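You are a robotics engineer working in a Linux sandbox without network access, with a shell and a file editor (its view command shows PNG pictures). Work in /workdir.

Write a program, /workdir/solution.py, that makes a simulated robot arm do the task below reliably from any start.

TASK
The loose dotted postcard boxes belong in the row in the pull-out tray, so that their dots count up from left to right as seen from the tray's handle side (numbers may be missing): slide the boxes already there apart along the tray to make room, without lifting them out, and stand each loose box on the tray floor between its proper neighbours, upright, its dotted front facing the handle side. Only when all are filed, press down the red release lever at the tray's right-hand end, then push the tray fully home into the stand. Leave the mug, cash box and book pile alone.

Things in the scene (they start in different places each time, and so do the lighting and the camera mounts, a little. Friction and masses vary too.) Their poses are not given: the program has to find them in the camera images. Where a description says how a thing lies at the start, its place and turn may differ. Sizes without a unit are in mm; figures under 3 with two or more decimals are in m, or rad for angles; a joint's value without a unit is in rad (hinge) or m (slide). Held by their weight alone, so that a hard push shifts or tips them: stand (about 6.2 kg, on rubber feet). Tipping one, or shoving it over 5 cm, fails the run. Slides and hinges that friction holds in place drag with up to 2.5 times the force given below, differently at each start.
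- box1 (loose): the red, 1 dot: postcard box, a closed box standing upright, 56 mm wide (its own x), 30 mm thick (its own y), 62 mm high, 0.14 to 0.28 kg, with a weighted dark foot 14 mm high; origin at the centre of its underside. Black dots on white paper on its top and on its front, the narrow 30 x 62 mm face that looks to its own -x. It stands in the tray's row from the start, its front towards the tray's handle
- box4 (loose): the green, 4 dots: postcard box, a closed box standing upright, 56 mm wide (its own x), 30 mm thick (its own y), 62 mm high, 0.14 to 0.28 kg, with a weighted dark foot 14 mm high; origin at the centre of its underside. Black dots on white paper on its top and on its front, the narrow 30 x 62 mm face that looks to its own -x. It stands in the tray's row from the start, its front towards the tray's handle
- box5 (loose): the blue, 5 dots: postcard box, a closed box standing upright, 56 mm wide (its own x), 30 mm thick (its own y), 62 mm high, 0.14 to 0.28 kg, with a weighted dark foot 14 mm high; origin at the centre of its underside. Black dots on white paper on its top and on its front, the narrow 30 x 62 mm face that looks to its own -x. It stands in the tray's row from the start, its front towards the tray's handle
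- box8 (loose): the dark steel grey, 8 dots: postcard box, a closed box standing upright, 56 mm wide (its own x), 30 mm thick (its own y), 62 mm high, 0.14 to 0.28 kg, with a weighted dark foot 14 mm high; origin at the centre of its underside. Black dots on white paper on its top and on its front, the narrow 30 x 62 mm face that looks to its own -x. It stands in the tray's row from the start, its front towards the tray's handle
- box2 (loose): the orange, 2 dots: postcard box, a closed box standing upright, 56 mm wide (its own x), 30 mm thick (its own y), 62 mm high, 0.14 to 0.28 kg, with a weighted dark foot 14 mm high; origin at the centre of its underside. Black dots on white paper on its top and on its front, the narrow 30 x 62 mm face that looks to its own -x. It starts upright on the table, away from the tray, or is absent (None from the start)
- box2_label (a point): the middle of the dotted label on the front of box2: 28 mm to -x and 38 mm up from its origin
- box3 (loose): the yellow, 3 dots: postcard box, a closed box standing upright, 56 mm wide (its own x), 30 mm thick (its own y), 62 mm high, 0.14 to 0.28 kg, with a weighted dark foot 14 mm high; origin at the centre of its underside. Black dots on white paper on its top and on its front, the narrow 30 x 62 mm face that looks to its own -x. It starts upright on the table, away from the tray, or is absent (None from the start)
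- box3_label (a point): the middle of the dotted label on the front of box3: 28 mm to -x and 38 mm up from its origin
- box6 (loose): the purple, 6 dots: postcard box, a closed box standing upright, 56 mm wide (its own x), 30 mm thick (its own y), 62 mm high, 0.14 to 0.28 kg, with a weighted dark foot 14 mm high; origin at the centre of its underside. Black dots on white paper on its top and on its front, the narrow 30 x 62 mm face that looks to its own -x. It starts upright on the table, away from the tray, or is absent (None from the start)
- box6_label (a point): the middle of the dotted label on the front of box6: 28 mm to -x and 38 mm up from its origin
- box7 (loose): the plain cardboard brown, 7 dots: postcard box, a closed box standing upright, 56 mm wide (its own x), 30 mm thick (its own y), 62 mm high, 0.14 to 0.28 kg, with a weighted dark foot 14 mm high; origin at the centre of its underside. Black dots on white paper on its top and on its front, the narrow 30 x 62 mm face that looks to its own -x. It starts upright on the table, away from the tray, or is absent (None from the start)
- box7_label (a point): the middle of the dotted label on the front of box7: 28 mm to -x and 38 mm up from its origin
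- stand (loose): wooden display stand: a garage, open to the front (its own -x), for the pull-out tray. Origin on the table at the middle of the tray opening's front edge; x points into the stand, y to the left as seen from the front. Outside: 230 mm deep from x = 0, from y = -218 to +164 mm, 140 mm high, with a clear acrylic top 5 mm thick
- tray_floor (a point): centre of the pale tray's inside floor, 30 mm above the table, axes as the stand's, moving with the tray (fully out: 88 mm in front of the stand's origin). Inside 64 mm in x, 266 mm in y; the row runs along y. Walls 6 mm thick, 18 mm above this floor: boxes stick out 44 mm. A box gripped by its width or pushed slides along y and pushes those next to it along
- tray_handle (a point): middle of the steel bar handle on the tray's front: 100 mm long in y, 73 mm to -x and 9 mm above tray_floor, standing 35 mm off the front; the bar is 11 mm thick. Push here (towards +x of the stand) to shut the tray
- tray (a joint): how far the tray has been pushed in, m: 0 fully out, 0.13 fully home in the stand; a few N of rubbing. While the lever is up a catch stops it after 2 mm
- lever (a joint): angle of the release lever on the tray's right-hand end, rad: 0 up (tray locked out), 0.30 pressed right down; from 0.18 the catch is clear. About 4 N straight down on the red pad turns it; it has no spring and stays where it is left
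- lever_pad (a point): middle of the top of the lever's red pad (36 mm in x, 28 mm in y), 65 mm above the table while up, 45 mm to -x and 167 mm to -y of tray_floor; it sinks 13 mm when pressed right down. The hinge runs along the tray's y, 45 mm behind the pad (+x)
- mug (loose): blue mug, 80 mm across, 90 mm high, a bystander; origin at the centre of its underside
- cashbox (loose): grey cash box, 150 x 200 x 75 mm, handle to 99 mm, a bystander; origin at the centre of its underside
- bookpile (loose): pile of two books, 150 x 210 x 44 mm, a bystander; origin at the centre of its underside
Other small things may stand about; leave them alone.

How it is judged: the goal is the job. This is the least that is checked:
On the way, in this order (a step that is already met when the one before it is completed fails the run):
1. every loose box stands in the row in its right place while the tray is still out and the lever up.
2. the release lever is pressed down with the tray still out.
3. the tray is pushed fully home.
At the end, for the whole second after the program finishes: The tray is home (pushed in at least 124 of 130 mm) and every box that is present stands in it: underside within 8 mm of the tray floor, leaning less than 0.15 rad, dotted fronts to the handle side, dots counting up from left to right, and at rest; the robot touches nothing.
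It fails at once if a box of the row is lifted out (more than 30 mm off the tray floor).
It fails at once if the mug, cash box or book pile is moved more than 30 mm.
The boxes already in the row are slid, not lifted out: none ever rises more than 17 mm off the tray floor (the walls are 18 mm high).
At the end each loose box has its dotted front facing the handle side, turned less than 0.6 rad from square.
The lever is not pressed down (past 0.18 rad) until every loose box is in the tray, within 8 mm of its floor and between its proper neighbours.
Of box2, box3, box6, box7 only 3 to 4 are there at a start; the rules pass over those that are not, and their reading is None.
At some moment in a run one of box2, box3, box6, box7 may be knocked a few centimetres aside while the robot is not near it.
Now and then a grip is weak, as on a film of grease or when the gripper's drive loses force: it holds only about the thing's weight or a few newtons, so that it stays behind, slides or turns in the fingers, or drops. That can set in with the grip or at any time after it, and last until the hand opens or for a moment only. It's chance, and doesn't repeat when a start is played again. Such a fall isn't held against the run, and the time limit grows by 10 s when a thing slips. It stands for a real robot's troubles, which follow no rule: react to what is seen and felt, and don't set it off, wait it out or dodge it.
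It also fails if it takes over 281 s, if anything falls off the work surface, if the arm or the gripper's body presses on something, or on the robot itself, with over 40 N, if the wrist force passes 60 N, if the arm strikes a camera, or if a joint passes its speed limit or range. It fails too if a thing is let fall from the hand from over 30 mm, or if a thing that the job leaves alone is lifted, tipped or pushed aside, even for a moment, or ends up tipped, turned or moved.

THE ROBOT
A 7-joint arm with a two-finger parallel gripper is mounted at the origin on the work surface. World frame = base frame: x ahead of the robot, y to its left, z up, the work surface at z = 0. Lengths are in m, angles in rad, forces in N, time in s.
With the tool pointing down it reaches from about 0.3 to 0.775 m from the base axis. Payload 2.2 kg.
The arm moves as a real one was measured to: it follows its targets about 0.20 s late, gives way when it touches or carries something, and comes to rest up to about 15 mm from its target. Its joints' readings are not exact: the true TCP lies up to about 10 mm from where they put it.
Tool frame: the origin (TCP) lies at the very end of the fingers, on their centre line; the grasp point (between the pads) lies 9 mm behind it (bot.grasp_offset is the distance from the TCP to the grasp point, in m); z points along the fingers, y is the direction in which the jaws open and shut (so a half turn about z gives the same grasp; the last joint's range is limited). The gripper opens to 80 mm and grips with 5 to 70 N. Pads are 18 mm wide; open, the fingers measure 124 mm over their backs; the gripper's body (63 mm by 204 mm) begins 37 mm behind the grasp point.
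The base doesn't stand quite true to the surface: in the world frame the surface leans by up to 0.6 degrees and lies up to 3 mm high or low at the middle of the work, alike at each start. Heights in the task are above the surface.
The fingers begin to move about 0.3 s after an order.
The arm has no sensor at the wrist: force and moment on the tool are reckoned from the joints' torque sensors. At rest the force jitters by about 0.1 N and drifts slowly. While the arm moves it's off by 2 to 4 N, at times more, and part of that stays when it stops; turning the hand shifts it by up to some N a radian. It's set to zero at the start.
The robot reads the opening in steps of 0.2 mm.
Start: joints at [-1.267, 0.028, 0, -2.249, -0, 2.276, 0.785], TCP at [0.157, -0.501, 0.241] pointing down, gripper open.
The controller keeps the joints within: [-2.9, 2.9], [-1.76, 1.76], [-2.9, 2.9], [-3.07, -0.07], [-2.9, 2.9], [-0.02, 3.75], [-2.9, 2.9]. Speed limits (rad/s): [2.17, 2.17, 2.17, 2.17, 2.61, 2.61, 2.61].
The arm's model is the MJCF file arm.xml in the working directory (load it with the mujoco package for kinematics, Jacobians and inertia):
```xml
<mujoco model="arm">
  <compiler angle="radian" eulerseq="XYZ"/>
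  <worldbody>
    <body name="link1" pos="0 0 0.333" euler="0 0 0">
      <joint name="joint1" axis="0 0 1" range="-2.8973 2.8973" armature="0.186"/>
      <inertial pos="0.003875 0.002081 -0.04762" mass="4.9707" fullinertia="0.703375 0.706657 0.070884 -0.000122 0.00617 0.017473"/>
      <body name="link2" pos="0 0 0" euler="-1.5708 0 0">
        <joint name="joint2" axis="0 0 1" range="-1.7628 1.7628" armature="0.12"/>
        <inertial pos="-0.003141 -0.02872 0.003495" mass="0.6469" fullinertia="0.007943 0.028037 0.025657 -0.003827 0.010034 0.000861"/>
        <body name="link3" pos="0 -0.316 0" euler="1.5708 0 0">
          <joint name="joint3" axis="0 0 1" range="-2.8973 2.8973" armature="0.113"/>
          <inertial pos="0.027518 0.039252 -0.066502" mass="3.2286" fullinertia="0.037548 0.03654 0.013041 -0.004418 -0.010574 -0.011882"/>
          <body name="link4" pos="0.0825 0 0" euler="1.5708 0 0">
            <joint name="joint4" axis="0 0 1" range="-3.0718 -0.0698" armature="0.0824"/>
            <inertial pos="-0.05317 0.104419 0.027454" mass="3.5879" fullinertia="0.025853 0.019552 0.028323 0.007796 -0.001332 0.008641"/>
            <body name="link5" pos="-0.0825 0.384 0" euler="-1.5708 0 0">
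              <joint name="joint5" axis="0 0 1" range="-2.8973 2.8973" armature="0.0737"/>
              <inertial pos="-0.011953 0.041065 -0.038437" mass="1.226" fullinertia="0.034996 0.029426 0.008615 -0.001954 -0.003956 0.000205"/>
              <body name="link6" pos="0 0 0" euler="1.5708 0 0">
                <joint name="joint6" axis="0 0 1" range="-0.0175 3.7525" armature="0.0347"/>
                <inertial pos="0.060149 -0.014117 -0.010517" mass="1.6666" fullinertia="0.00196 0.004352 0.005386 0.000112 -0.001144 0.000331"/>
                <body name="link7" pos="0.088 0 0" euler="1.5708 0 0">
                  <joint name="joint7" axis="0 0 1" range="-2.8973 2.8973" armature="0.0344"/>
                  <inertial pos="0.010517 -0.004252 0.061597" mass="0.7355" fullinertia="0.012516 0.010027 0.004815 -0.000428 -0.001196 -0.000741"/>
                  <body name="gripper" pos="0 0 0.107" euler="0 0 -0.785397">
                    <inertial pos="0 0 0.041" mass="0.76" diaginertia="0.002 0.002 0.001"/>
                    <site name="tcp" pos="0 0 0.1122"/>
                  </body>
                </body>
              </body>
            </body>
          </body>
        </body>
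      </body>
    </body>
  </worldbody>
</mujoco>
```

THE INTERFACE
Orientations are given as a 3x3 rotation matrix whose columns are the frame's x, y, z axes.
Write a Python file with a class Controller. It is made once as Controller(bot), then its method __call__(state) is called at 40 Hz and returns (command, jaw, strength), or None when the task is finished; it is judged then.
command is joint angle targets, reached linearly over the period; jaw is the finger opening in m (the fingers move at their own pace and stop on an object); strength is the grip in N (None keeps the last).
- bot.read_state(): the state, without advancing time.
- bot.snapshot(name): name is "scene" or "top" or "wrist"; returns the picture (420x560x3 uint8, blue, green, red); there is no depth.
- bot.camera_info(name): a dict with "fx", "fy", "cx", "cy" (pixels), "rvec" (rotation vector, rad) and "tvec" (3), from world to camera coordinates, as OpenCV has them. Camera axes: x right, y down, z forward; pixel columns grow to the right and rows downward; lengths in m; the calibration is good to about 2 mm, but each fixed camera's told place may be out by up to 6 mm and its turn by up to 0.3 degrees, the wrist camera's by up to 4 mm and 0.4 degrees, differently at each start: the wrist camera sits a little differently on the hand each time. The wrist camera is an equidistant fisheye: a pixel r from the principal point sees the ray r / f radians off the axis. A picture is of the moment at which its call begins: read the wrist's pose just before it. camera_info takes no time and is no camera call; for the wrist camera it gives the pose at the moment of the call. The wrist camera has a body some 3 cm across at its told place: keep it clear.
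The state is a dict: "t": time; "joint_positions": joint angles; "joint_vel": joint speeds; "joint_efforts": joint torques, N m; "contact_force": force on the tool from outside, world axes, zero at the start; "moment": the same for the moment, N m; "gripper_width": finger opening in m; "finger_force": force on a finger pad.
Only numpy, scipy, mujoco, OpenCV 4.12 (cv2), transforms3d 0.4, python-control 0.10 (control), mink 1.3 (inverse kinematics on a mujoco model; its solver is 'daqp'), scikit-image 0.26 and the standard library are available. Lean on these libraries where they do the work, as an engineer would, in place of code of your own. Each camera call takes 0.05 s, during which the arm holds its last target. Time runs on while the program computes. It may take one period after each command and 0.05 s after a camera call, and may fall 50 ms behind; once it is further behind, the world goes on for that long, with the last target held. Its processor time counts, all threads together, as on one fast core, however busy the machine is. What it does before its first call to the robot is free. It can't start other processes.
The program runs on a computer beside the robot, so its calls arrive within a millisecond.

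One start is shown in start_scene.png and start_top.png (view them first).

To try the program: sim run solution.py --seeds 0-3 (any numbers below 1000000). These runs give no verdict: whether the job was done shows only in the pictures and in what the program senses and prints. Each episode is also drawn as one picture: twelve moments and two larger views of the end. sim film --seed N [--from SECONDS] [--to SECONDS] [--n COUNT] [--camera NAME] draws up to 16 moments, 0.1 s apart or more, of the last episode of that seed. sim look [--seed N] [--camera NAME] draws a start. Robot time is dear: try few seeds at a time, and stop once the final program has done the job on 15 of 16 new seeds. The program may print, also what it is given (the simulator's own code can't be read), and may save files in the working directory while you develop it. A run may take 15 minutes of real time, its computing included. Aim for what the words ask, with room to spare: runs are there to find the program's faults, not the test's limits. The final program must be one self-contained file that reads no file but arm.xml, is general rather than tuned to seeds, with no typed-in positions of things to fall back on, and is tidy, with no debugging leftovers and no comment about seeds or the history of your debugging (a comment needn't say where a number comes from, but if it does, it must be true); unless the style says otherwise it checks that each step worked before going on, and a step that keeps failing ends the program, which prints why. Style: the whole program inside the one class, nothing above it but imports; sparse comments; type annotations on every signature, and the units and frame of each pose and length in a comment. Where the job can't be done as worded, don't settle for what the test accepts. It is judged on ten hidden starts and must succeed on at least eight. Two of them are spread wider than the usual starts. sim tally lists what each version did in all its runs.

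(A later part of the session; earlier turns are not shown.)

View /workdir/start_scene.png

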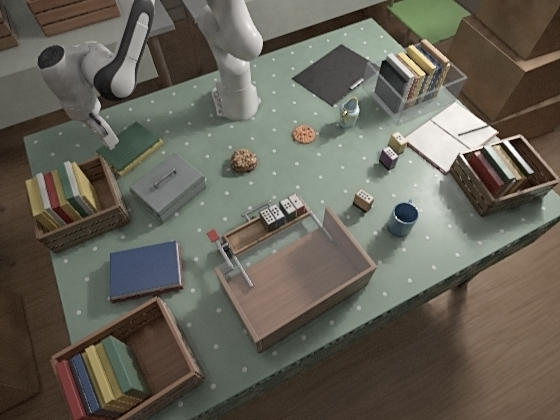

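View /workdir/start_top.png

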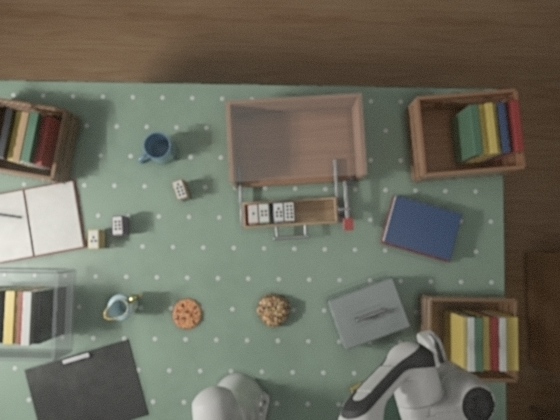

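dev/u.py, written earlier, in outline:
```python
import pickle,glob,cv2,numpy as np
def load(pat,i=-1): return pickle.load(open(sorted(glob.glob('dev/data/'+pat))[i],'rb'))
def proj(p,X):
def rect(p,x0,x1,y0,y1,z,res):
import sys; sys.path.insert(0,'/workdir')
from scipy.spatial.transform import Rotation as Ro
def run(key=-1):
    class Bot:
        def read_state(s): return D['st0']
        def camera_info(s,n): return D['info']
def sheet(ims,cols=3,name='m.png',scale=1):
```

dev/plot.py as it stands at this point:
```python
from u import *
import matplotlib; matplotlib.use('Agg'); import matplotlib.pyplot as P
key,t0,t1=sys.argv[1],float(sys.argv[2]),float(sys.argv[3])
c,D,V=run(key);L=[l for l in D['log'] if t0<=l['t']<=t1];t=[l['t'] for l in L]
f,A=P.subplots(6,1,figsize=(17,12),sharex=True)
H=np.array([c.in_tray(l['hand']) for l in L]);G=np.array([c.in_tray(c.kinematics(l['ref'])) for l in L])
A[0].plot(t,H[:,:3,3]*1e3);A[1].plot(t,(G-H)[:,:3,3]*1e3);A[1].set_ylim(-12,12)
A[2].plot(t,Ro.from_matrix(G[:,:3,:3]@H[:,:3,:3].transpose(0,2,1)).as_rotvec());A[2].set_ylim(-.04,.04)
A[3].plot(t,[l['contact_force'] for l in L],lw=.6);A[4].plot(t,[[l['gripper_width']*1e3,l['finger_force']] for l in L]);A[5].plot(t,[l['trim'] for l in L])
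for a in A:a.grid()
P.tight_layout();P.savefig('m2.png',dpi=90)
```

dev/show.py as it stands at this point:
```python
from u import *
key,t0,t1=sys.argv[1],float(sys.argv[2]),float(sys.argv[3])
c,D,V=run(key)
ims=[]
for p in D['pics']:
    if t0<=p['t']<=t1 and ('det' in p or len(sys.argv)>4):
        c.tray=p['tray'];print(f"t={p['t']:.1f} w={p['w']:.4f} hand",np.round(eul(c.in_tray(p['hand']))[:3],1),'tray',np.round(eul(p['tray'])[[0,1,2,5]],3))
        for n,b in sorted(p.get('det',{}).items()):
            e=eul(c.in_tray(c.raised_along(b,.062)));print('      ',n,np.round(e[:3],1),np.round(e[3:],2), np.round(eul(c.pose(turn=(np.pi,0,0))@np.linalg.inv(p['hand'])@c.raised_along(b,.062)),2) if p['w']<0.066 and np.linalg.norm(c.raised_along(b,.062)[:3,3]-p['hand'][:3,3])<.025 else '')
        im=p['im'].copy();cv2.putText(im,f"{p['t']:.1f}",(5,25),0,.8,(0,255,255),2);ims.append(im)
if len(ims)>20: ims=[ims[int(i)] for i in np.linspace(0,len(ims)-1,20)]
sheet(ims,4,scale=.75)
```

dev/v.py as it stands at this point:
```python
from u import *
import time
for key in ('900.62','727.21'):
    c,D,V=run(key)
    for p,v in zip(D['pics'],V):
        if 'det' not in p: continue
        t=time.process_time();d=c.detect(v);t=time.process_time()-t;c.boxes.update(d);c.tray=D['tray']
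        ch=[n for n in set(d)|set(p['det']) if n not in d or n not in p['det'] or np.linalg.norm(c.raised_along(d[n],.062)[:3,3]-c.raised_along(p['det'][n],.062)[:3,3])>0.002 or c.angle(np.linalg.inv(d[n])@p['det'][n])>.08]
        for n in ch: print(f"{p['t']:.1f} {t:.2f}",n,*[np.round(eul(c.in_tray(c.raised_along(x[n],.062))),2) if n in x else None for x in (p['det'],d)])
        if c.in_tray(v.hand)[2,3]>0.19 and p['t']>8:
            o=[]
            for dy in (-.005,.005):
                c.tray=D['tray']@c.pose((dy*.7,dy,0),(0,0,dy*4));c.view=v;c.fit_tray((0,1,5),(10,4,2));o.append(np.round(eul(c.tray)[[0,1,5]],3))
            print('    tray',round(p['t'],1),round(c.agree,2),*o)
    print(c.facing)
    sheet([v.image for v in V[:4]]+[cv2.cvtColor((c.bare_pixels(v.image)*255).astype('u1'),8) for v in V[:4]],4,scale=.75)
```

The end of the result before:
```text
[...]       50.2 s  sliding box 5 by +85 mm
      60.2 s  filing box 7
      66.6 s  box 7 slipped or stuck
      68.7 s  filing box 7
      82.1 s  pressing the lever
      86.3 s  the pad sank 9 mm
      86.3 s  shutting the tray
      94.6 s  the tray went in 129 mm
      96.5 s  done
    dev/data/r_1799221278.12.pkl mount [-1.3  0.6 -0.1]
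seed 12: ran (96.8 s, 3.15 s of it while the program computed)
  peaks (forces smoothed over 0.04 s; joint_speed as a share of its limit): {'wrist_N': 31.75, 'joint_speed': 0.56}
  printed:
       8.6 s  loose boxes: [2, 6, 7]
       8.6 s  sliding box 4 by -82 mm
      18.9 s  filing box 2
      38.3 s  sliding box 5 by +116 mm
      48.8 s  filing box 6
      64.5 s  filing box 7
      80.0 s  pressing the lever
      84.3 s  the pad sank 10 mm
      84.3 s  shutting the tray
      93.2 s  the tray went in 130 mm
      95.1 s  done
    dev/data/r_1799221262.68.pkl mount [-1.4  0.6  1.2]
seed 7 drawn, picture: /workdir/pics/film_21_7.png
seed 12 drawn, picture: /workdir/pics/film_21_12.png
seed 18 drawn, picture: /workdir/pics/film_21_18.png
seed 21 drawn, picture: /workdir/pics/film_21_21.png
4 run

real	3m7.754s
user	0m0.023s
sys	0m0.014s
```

```bash
cd /workdir; cat > dev/ends.py <<'E'
from u import *
out=[]
for f in sys.argv[1:]:
    im=cv2.imread(f);a=cv2.resize(im[675:,600:][50:330,60:500],None,fx=1.25,fy=1.25);cv2.putText(a,f[10:-4],(5,20),0,.7,(0,255,255),2);out.append(a)
sheet(out,3 if len(out)>4 else 2)
E
python dev/ends.py pics/film_21_*; cat > dev/forces.py <<'E'
from u import *
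import matplotlib; matplotlib.use('Agg'); import matplotlib.pyplot as P
from scipy.ndimage import uniform_filter1d as uf
keys=[int(k) if k[0]=='-' else k for k in sys.argv[1:]]
f,A=P.subplots(len(keys),1,figsize=(18,3*len(keys)),squeeze=False)
for a,k in zip(A[:,0],keys):
    c,D,V=run(k);L=D['log'];t=[l['t'] for l in L]
    a.plot(t,uf(np.array([l['contact_force'] for l in L]),6,0),lw=.7);a.plot(t,[l['hand'][2,3]*100 for l in L],'k',lw=.5);a.plot(t,[l['finger_force']/5 for l in L],'m',lw=.5)
    for tt,x in D['said']: a.text(tt,-24,x[:22],rotation=90,fontsize=8)
    a.set_ylim(-25,25);a.grid();a.set_title(str(k),fontsize=8)
P.tight_layout();P.savefig('m2.png',dpi=95)
E
python dev/forces.py 272.90 308.23 278.12 262.68
```

View /workdir/m.png

View /workdir/m2.png

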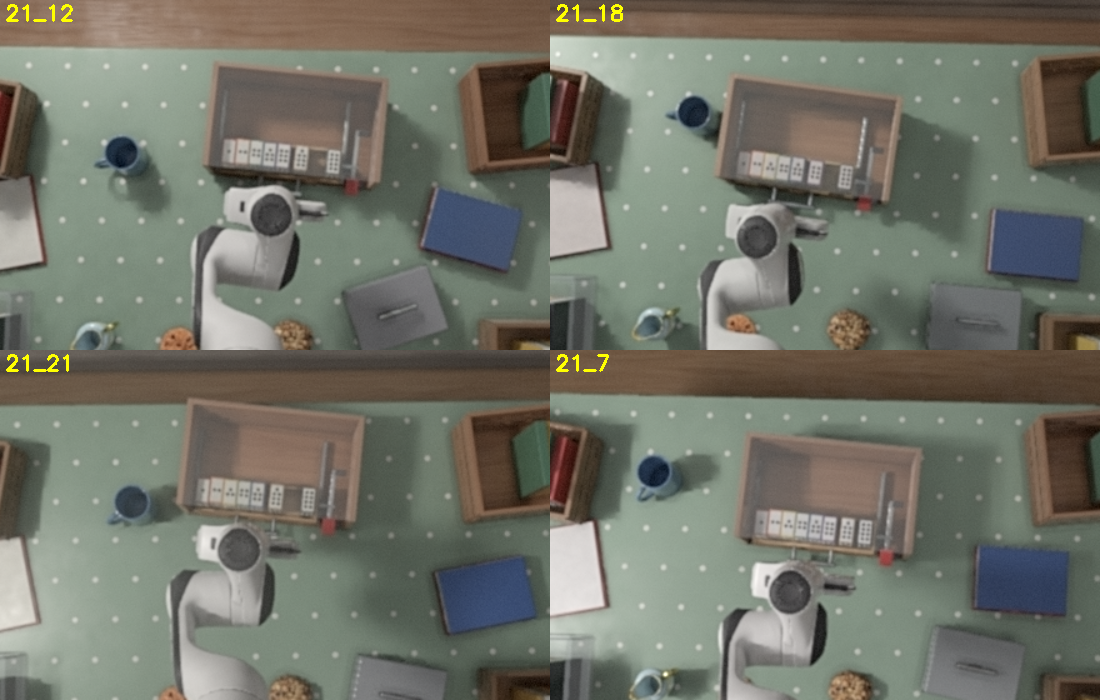

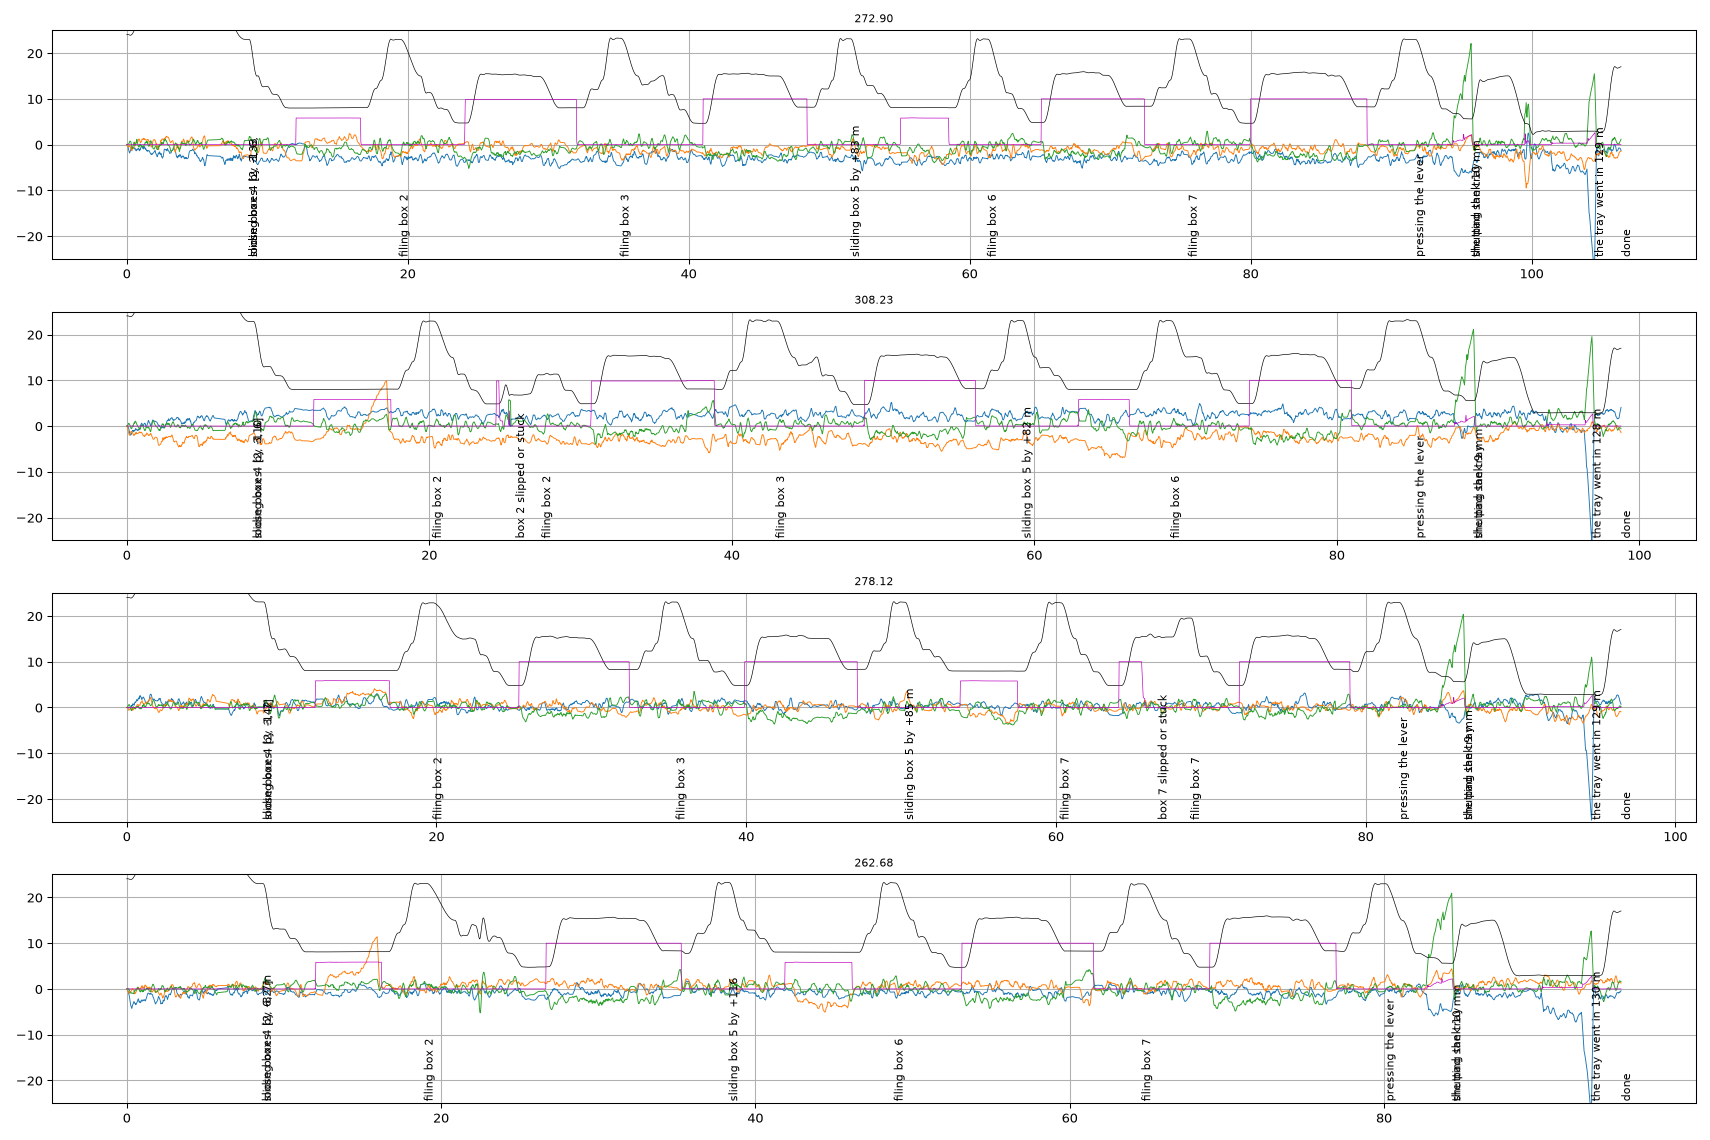

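```bash
cd /workdir; python dev/plot.py 272.90 96 106; cp m2.png m3.png; python dev/plot.py 262.68 18 27; sim film --seed 7 --from 98.8 --to 100.3 --n 8 --camera wrist;python dev/show.py 262.68 18 27
```

View /workdir/m3.png

View /workdir/m2.png

```text
picture: /workdir/pics/part_2_7.png
t=18.7 w=0.0779 hand [ 19.5  39.1 199. ] tray [554.648 -70.526  31.301  -0.078]
       1 [ 0.3 55.1 59.2] [-0.    0.   -0.01] 
       4 [  1.5 -51.6  63.7] [-0.    0.   -0.01] 
       5 [ -0.9 -84.2  62.6] [-0.    0.   -0.02] 
       8 [  -1.4 -113.2   64.4] [-0.    0.   -0.01] 
t=21.4 w=0.0779 hand [-30.2 511.9  85. ] tray [554.386 -65.677  32.424  -0.093]
       2 [ 42.2 525.7  31.2] [-0.    0.    0.46] 
t=23.5 w=0.0779 hand [ 43.7 525.1  81.2] tray [554.386 -65.677  32.424  -0.093]
       2 [ 41.2 524.5  30.1] [0.   0.   0.46]
```

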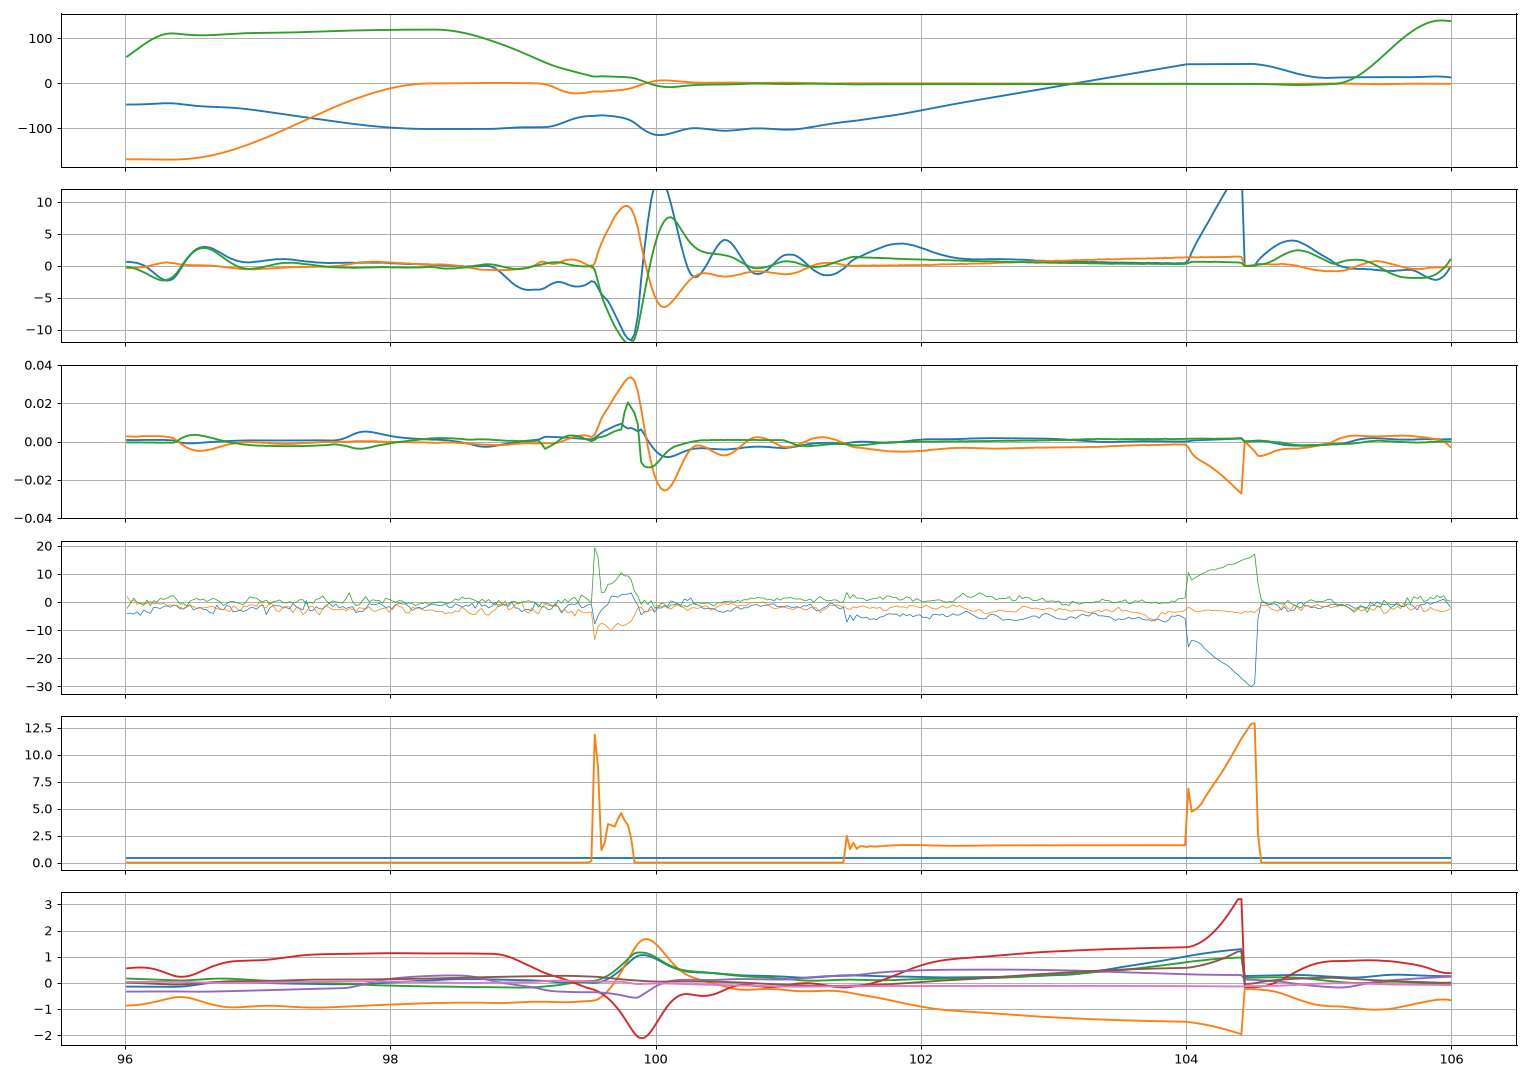

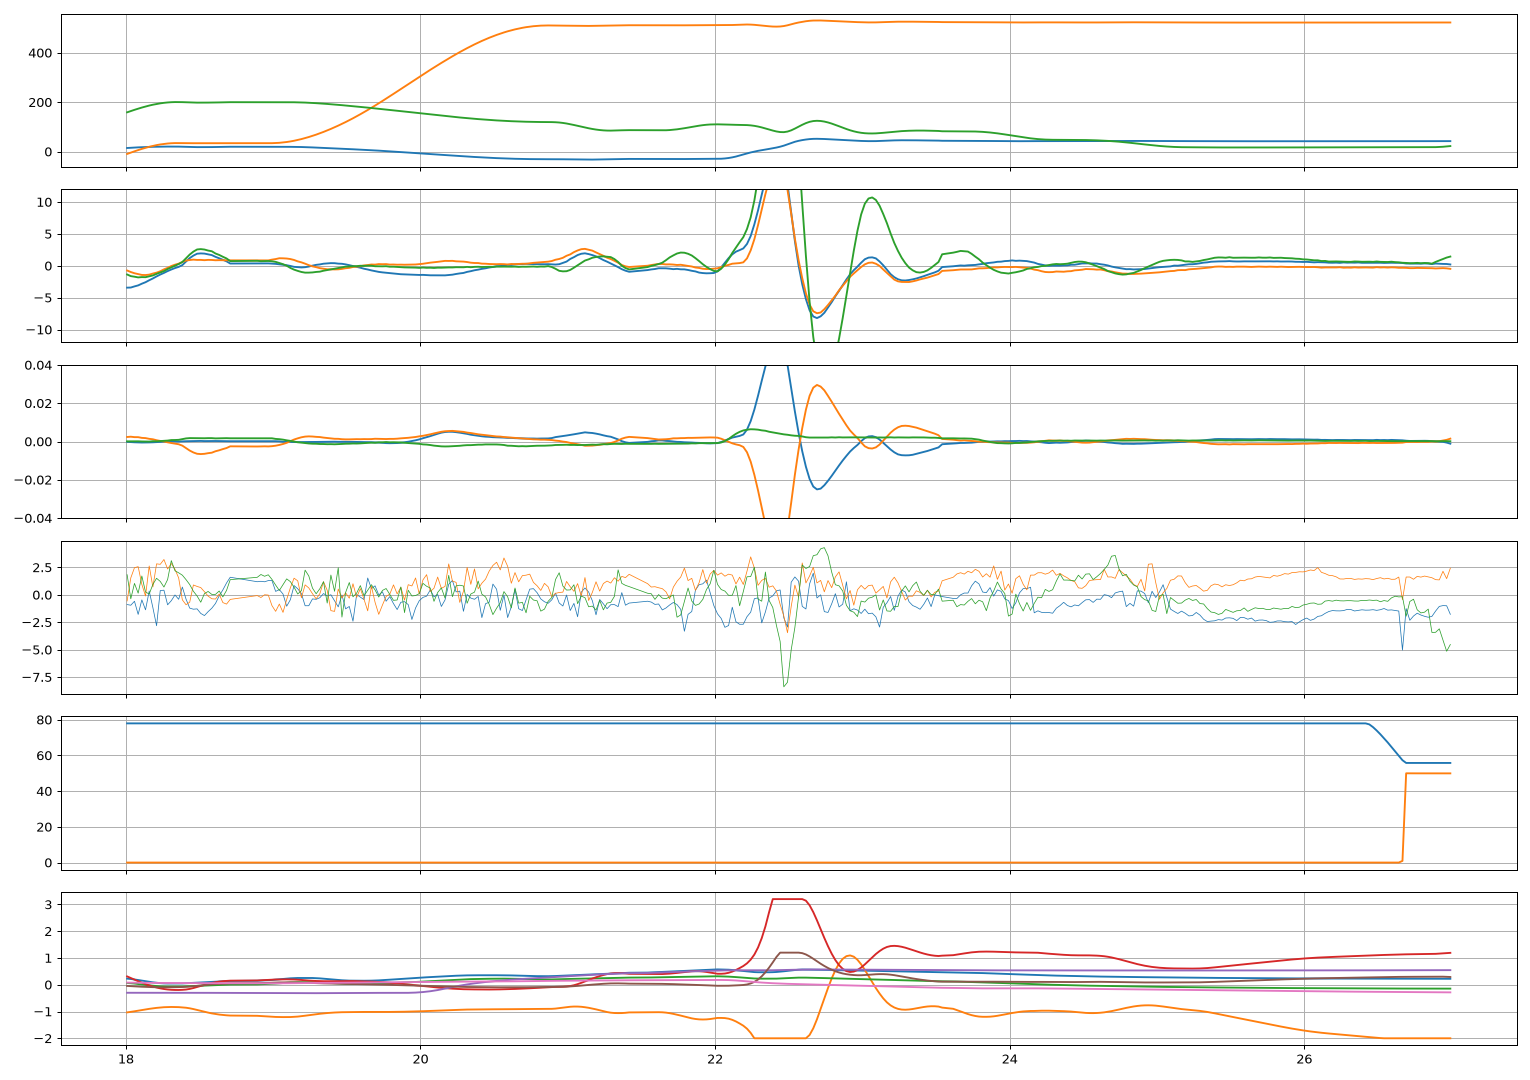

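```bash
cd /workdir; cat > dev/v.py <<'E'
from u import *
c,D,V=run('272.90')
for l in D['log']:
    if 98<l['t']<104.5 and round(l['t']*40)%6==0: print(round(l['t'],2),l['ref'],l['goal'][:3,3])
for k in ('272.90','308.23','278.12','262.68'):
    c,D,V=run(k);q=np.array([l['ref'] for l in D['log']]);print(q.min(0),q.max(0),np.abs(np.diff(q,axis=0)).max(0)*40)
E
python dev/v.py
```

```text
98.09 [-0.01   -0.148  -0.     -2.8383 -0.0827  2.8819 -2.1653] [0.4038 0.0022 0.1499]
98.24 [ 0.0033 -0.1529 -0.0001 -2.8463 -0.0646  2.8915 -2.2142] [0.4034 0.0039 0.1499]
98.39 [ 0.0048 -0.151  -0.     -2.8474 -0.0626  2.8954 -2.2201] [0.4034 0.0039 0.146 ]
98.54 [ 0.0035 -0.1304  0.0001 -2.848  -0.0674  2.9166 -2.2164] [0.4034 0.0039 0.1366]
98.69 [ 0.0006 -0.0903  0.0001 -2.8481 -0.0787  2.9568 -2.2075] [0.4034 0.0039 0.1227]
98.84 [-0.0054 -0.0333  0.0001 -2.8459 -0.1026  3.0115 -2.189 ] [0.4034 0.0039 0.1055]
98.99 [-0.0187  0.0361 -0.     -2.8391 -0.1578  3.0741 -2.1465] [0.4034 0.0039 0.0868]
99.14 [-0.0564  0.1126 -0.0023 -2.8219 -0.3212  3.134  -2.0172] [0.4034 0.0039 0.0684]
99.29 [-0.1361  0.1958 -0.0133 -2.7651 -0.5612  3.1674 -1.7772] [0.4034 0.0039 0.0522]
99.44 [-0.1894  0.2709 -0.0148 -2.6861 -0.8012  3.1745 -1.5372] [0.4034 0.0039 0.0396]
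99.59 [-0.211   0.3224 -0.0104 -2.6283 -1.0412  3.175  -1.2972] [0.4034 0.0039 0.032 ]
99.74 [-0.2193  0.3483 -0.0063 -2.5991 -1.2812  3.1742 -1.0572] [0.4034 0.0039 0.0299]
99.89 [-0.2225  0.3515 -0.0034 -2.5954 -1.4747  3.1733 -1.032 ] [0.4034 0.0039 0.0299]
100.04 [-0.2242  0.3516 -0.0018 -2.5953 -1.4752  3.1728 -1.0317] [0.4034 0.0039 0.0299]
100.19 [-0.2251  0.3516 -0.001  -2.5953 -1.4755  3.1725 -1.0315] [0.4034 0.0039 0.0299]
100.34 [-0.2256  0.3516 -0.0005 -2.5952 -1.4757  3.1724 -1.0314] [0.4034 0.0039 0.0299]
100.49 [-0.2259  0.3516 -0.0002 -2.5952 -1.4758  3.1723 -1.0314] [0.4034 0.0039 0.0299]
100.64 [-0.226   0.3516 -0.0001 -2.5952 -1.4759  3.1722 -1.0314] [0.4034 0.0039 0.0299]
100.79 [-0.2261  0.3516  0.     -2.5952 -1.4759  3.1722 -1.0313] [0.4034 0.0039 0.0299]
100.94 [-0.2261  0.3516  0.     -2.5952 -1.4759  3.1722 -1.0313] [0.4039 0.0039 0.0299]
101.09 [-0.2252  0.3526  0.0002 -2.5947 -1.46    3.172  -1.0462] [0.4076 0.0036 0.0299]
101.24 [-0.2216  0.3559  0.0005 -2.5927 -1.4055  3.1714 -1.0969] [0.4144 0.0031 0.0299]
101.39 [-0.2149  0.3611  0.001  -2.5895 -1.3204  3.1702 -1.1751] [0.4219 0.0026 0.0299]
101.54 [-0.2065  0.3664  0.0016 -2.586  -1.2311  3.1689 -1.2557] [0.4293 0.002  0.0299]
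101.69 [-0.1966  0.3718  0.0023 -2.582  -1.1392  3.1674 -1.3373] [0.4368 0.0015 0.0299]
101.84 [-0.1852  0.3773  0.0031 -2.5775 -1.0445  3.1656 -1.4201] [0.4443 0.001  0.0299]
101.99 [-0.1724  0.3829  0.0041 -2.5723 -0.9467  3.1633 -1.5044] [0.4518 0.0004 0.0299]
102.14 [-0.1582  0.3888  0.0054 -2.5659 -0.8465  3.1604 -1.5898] [ 0.4593 -0.0001  0.0299]
102.29 [-0.1432  0.3951  0.0068 -2.5581 -0.745   3.1567 -1.6753] [ 0.4667 -0.0007  0.0299]
102.44 [-0.1276  0.4018  0.0085 -2.5483 -0.6445  3.1519 -1.7591] [ 0.4742 -0.0012  0.0299]
102.59 [-0.112   0.4092  0.01   -2.5361 -0.5483  3.1458 -1.8388] [ 0.4817 -0.0017  0.0299]
102.74 [-0.0969  0.4173  0.0111 -2.5214 -0.4596  3.1383 -1.9119] [ 0.4892 -0.0023  0.0299]
102.89 [-0.0827  0.4261  0.0113 -2.5042 -0.3808  3.1294 -1.9767] [ 0.4967 -0.0028  0.0299]
103.04 [-0.0698  0.4354  0.0108 -2.485  -0.313   3.1194 -2.0324] [ 0.5042 -0.0034  0.0299]
103.19 [-0.0585  0.4453  0.0096 -2.4642 -0.2568  3.1083 -2.0786] [ 0.5116 -0.0039  0.0299]
103.34 [-0.049   0.4556  0.008  -2.442  -0.2115  3.0965 -2.116 ] [ 0.5191 -0.0044  0.0299]
103.49 [-0.0415  0.4663  0.0064 -2.4188 -0.1758  3.0842 -2.1457] [ 0.5266 -0.005   0.0299]
103.64 [-0.0356  0.4773  0.005  -2.395  -0.1481  3.0714 -2.1689] [ 0.5341 -0.0055  0.0299]
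103.79 [-0.0313  0.4886  0.0038 -2.3706 -0.1266  3.0583 -2.1872] [ 0.5416 -0.0061  0.0299]
103.94 [-0.0281  0.5001  0.0028 -2.3457 -0.1098  3.045  -2.2016] [ 0.5489 -0.0066  0.0299]
104.09 [-0.0258  0.5109  0.0021 -2.3223 -0.0972  3.0325 -2.2126] [ 0.5548 -0.007   0.0299]
104.24 [-0.0243  0.52    0.0015 -2.303  -0.0884  3.0222 -2.2205] [ 0.5604 -0.0074  0.0299]
104.39 [-0.0232  0.529   0.0011 -2.2836 -0.0811  3.012  -2.227 ] [ 0.566  -0.0078  0.0299]
[-1.2671 -0.2939 -0.0155 -2.8779 -1.4759  1.9551 -2.2668] [ 0.8496  0.8715  0.0113 -1.4323  0.3355  3.1751  0.7894] [0.8239 1.2984 0.1239 1.5117 1.6    0.9459 1.6   ]
[-1.2671 -0.2939 -0.0055 -2.8542 -1.4459  2.2481 -2.0756] [ 0.8496  0.733   0.0107 -1.6413  0.0426  3.1342  0.7894] [0.8239 1.2057 0.3873 1.5935 1.6    0.9382 1.6   ]
[-1.2671 -0.2939 -0.0074 -2.6104 -0.4189  2.2763 -2.2557] [ 0.8496  0.6904  0.0052 -1.953   0.0939  3.134   0.7894] [0.8239 1.3516 0.0545 1.7349 0.5173 0.9111 1.2101]
[-1.2671 -0.2939 -0.0024 -2.7068 -0.1214  1.9358 -2.6089] [ 0.8496  1.1647  0.033  -0.9129  0.2927  3.2057  0.7894] [0.8239 1.735  0.1814 1.8812 0.6598 0.9154 1.2684]
```

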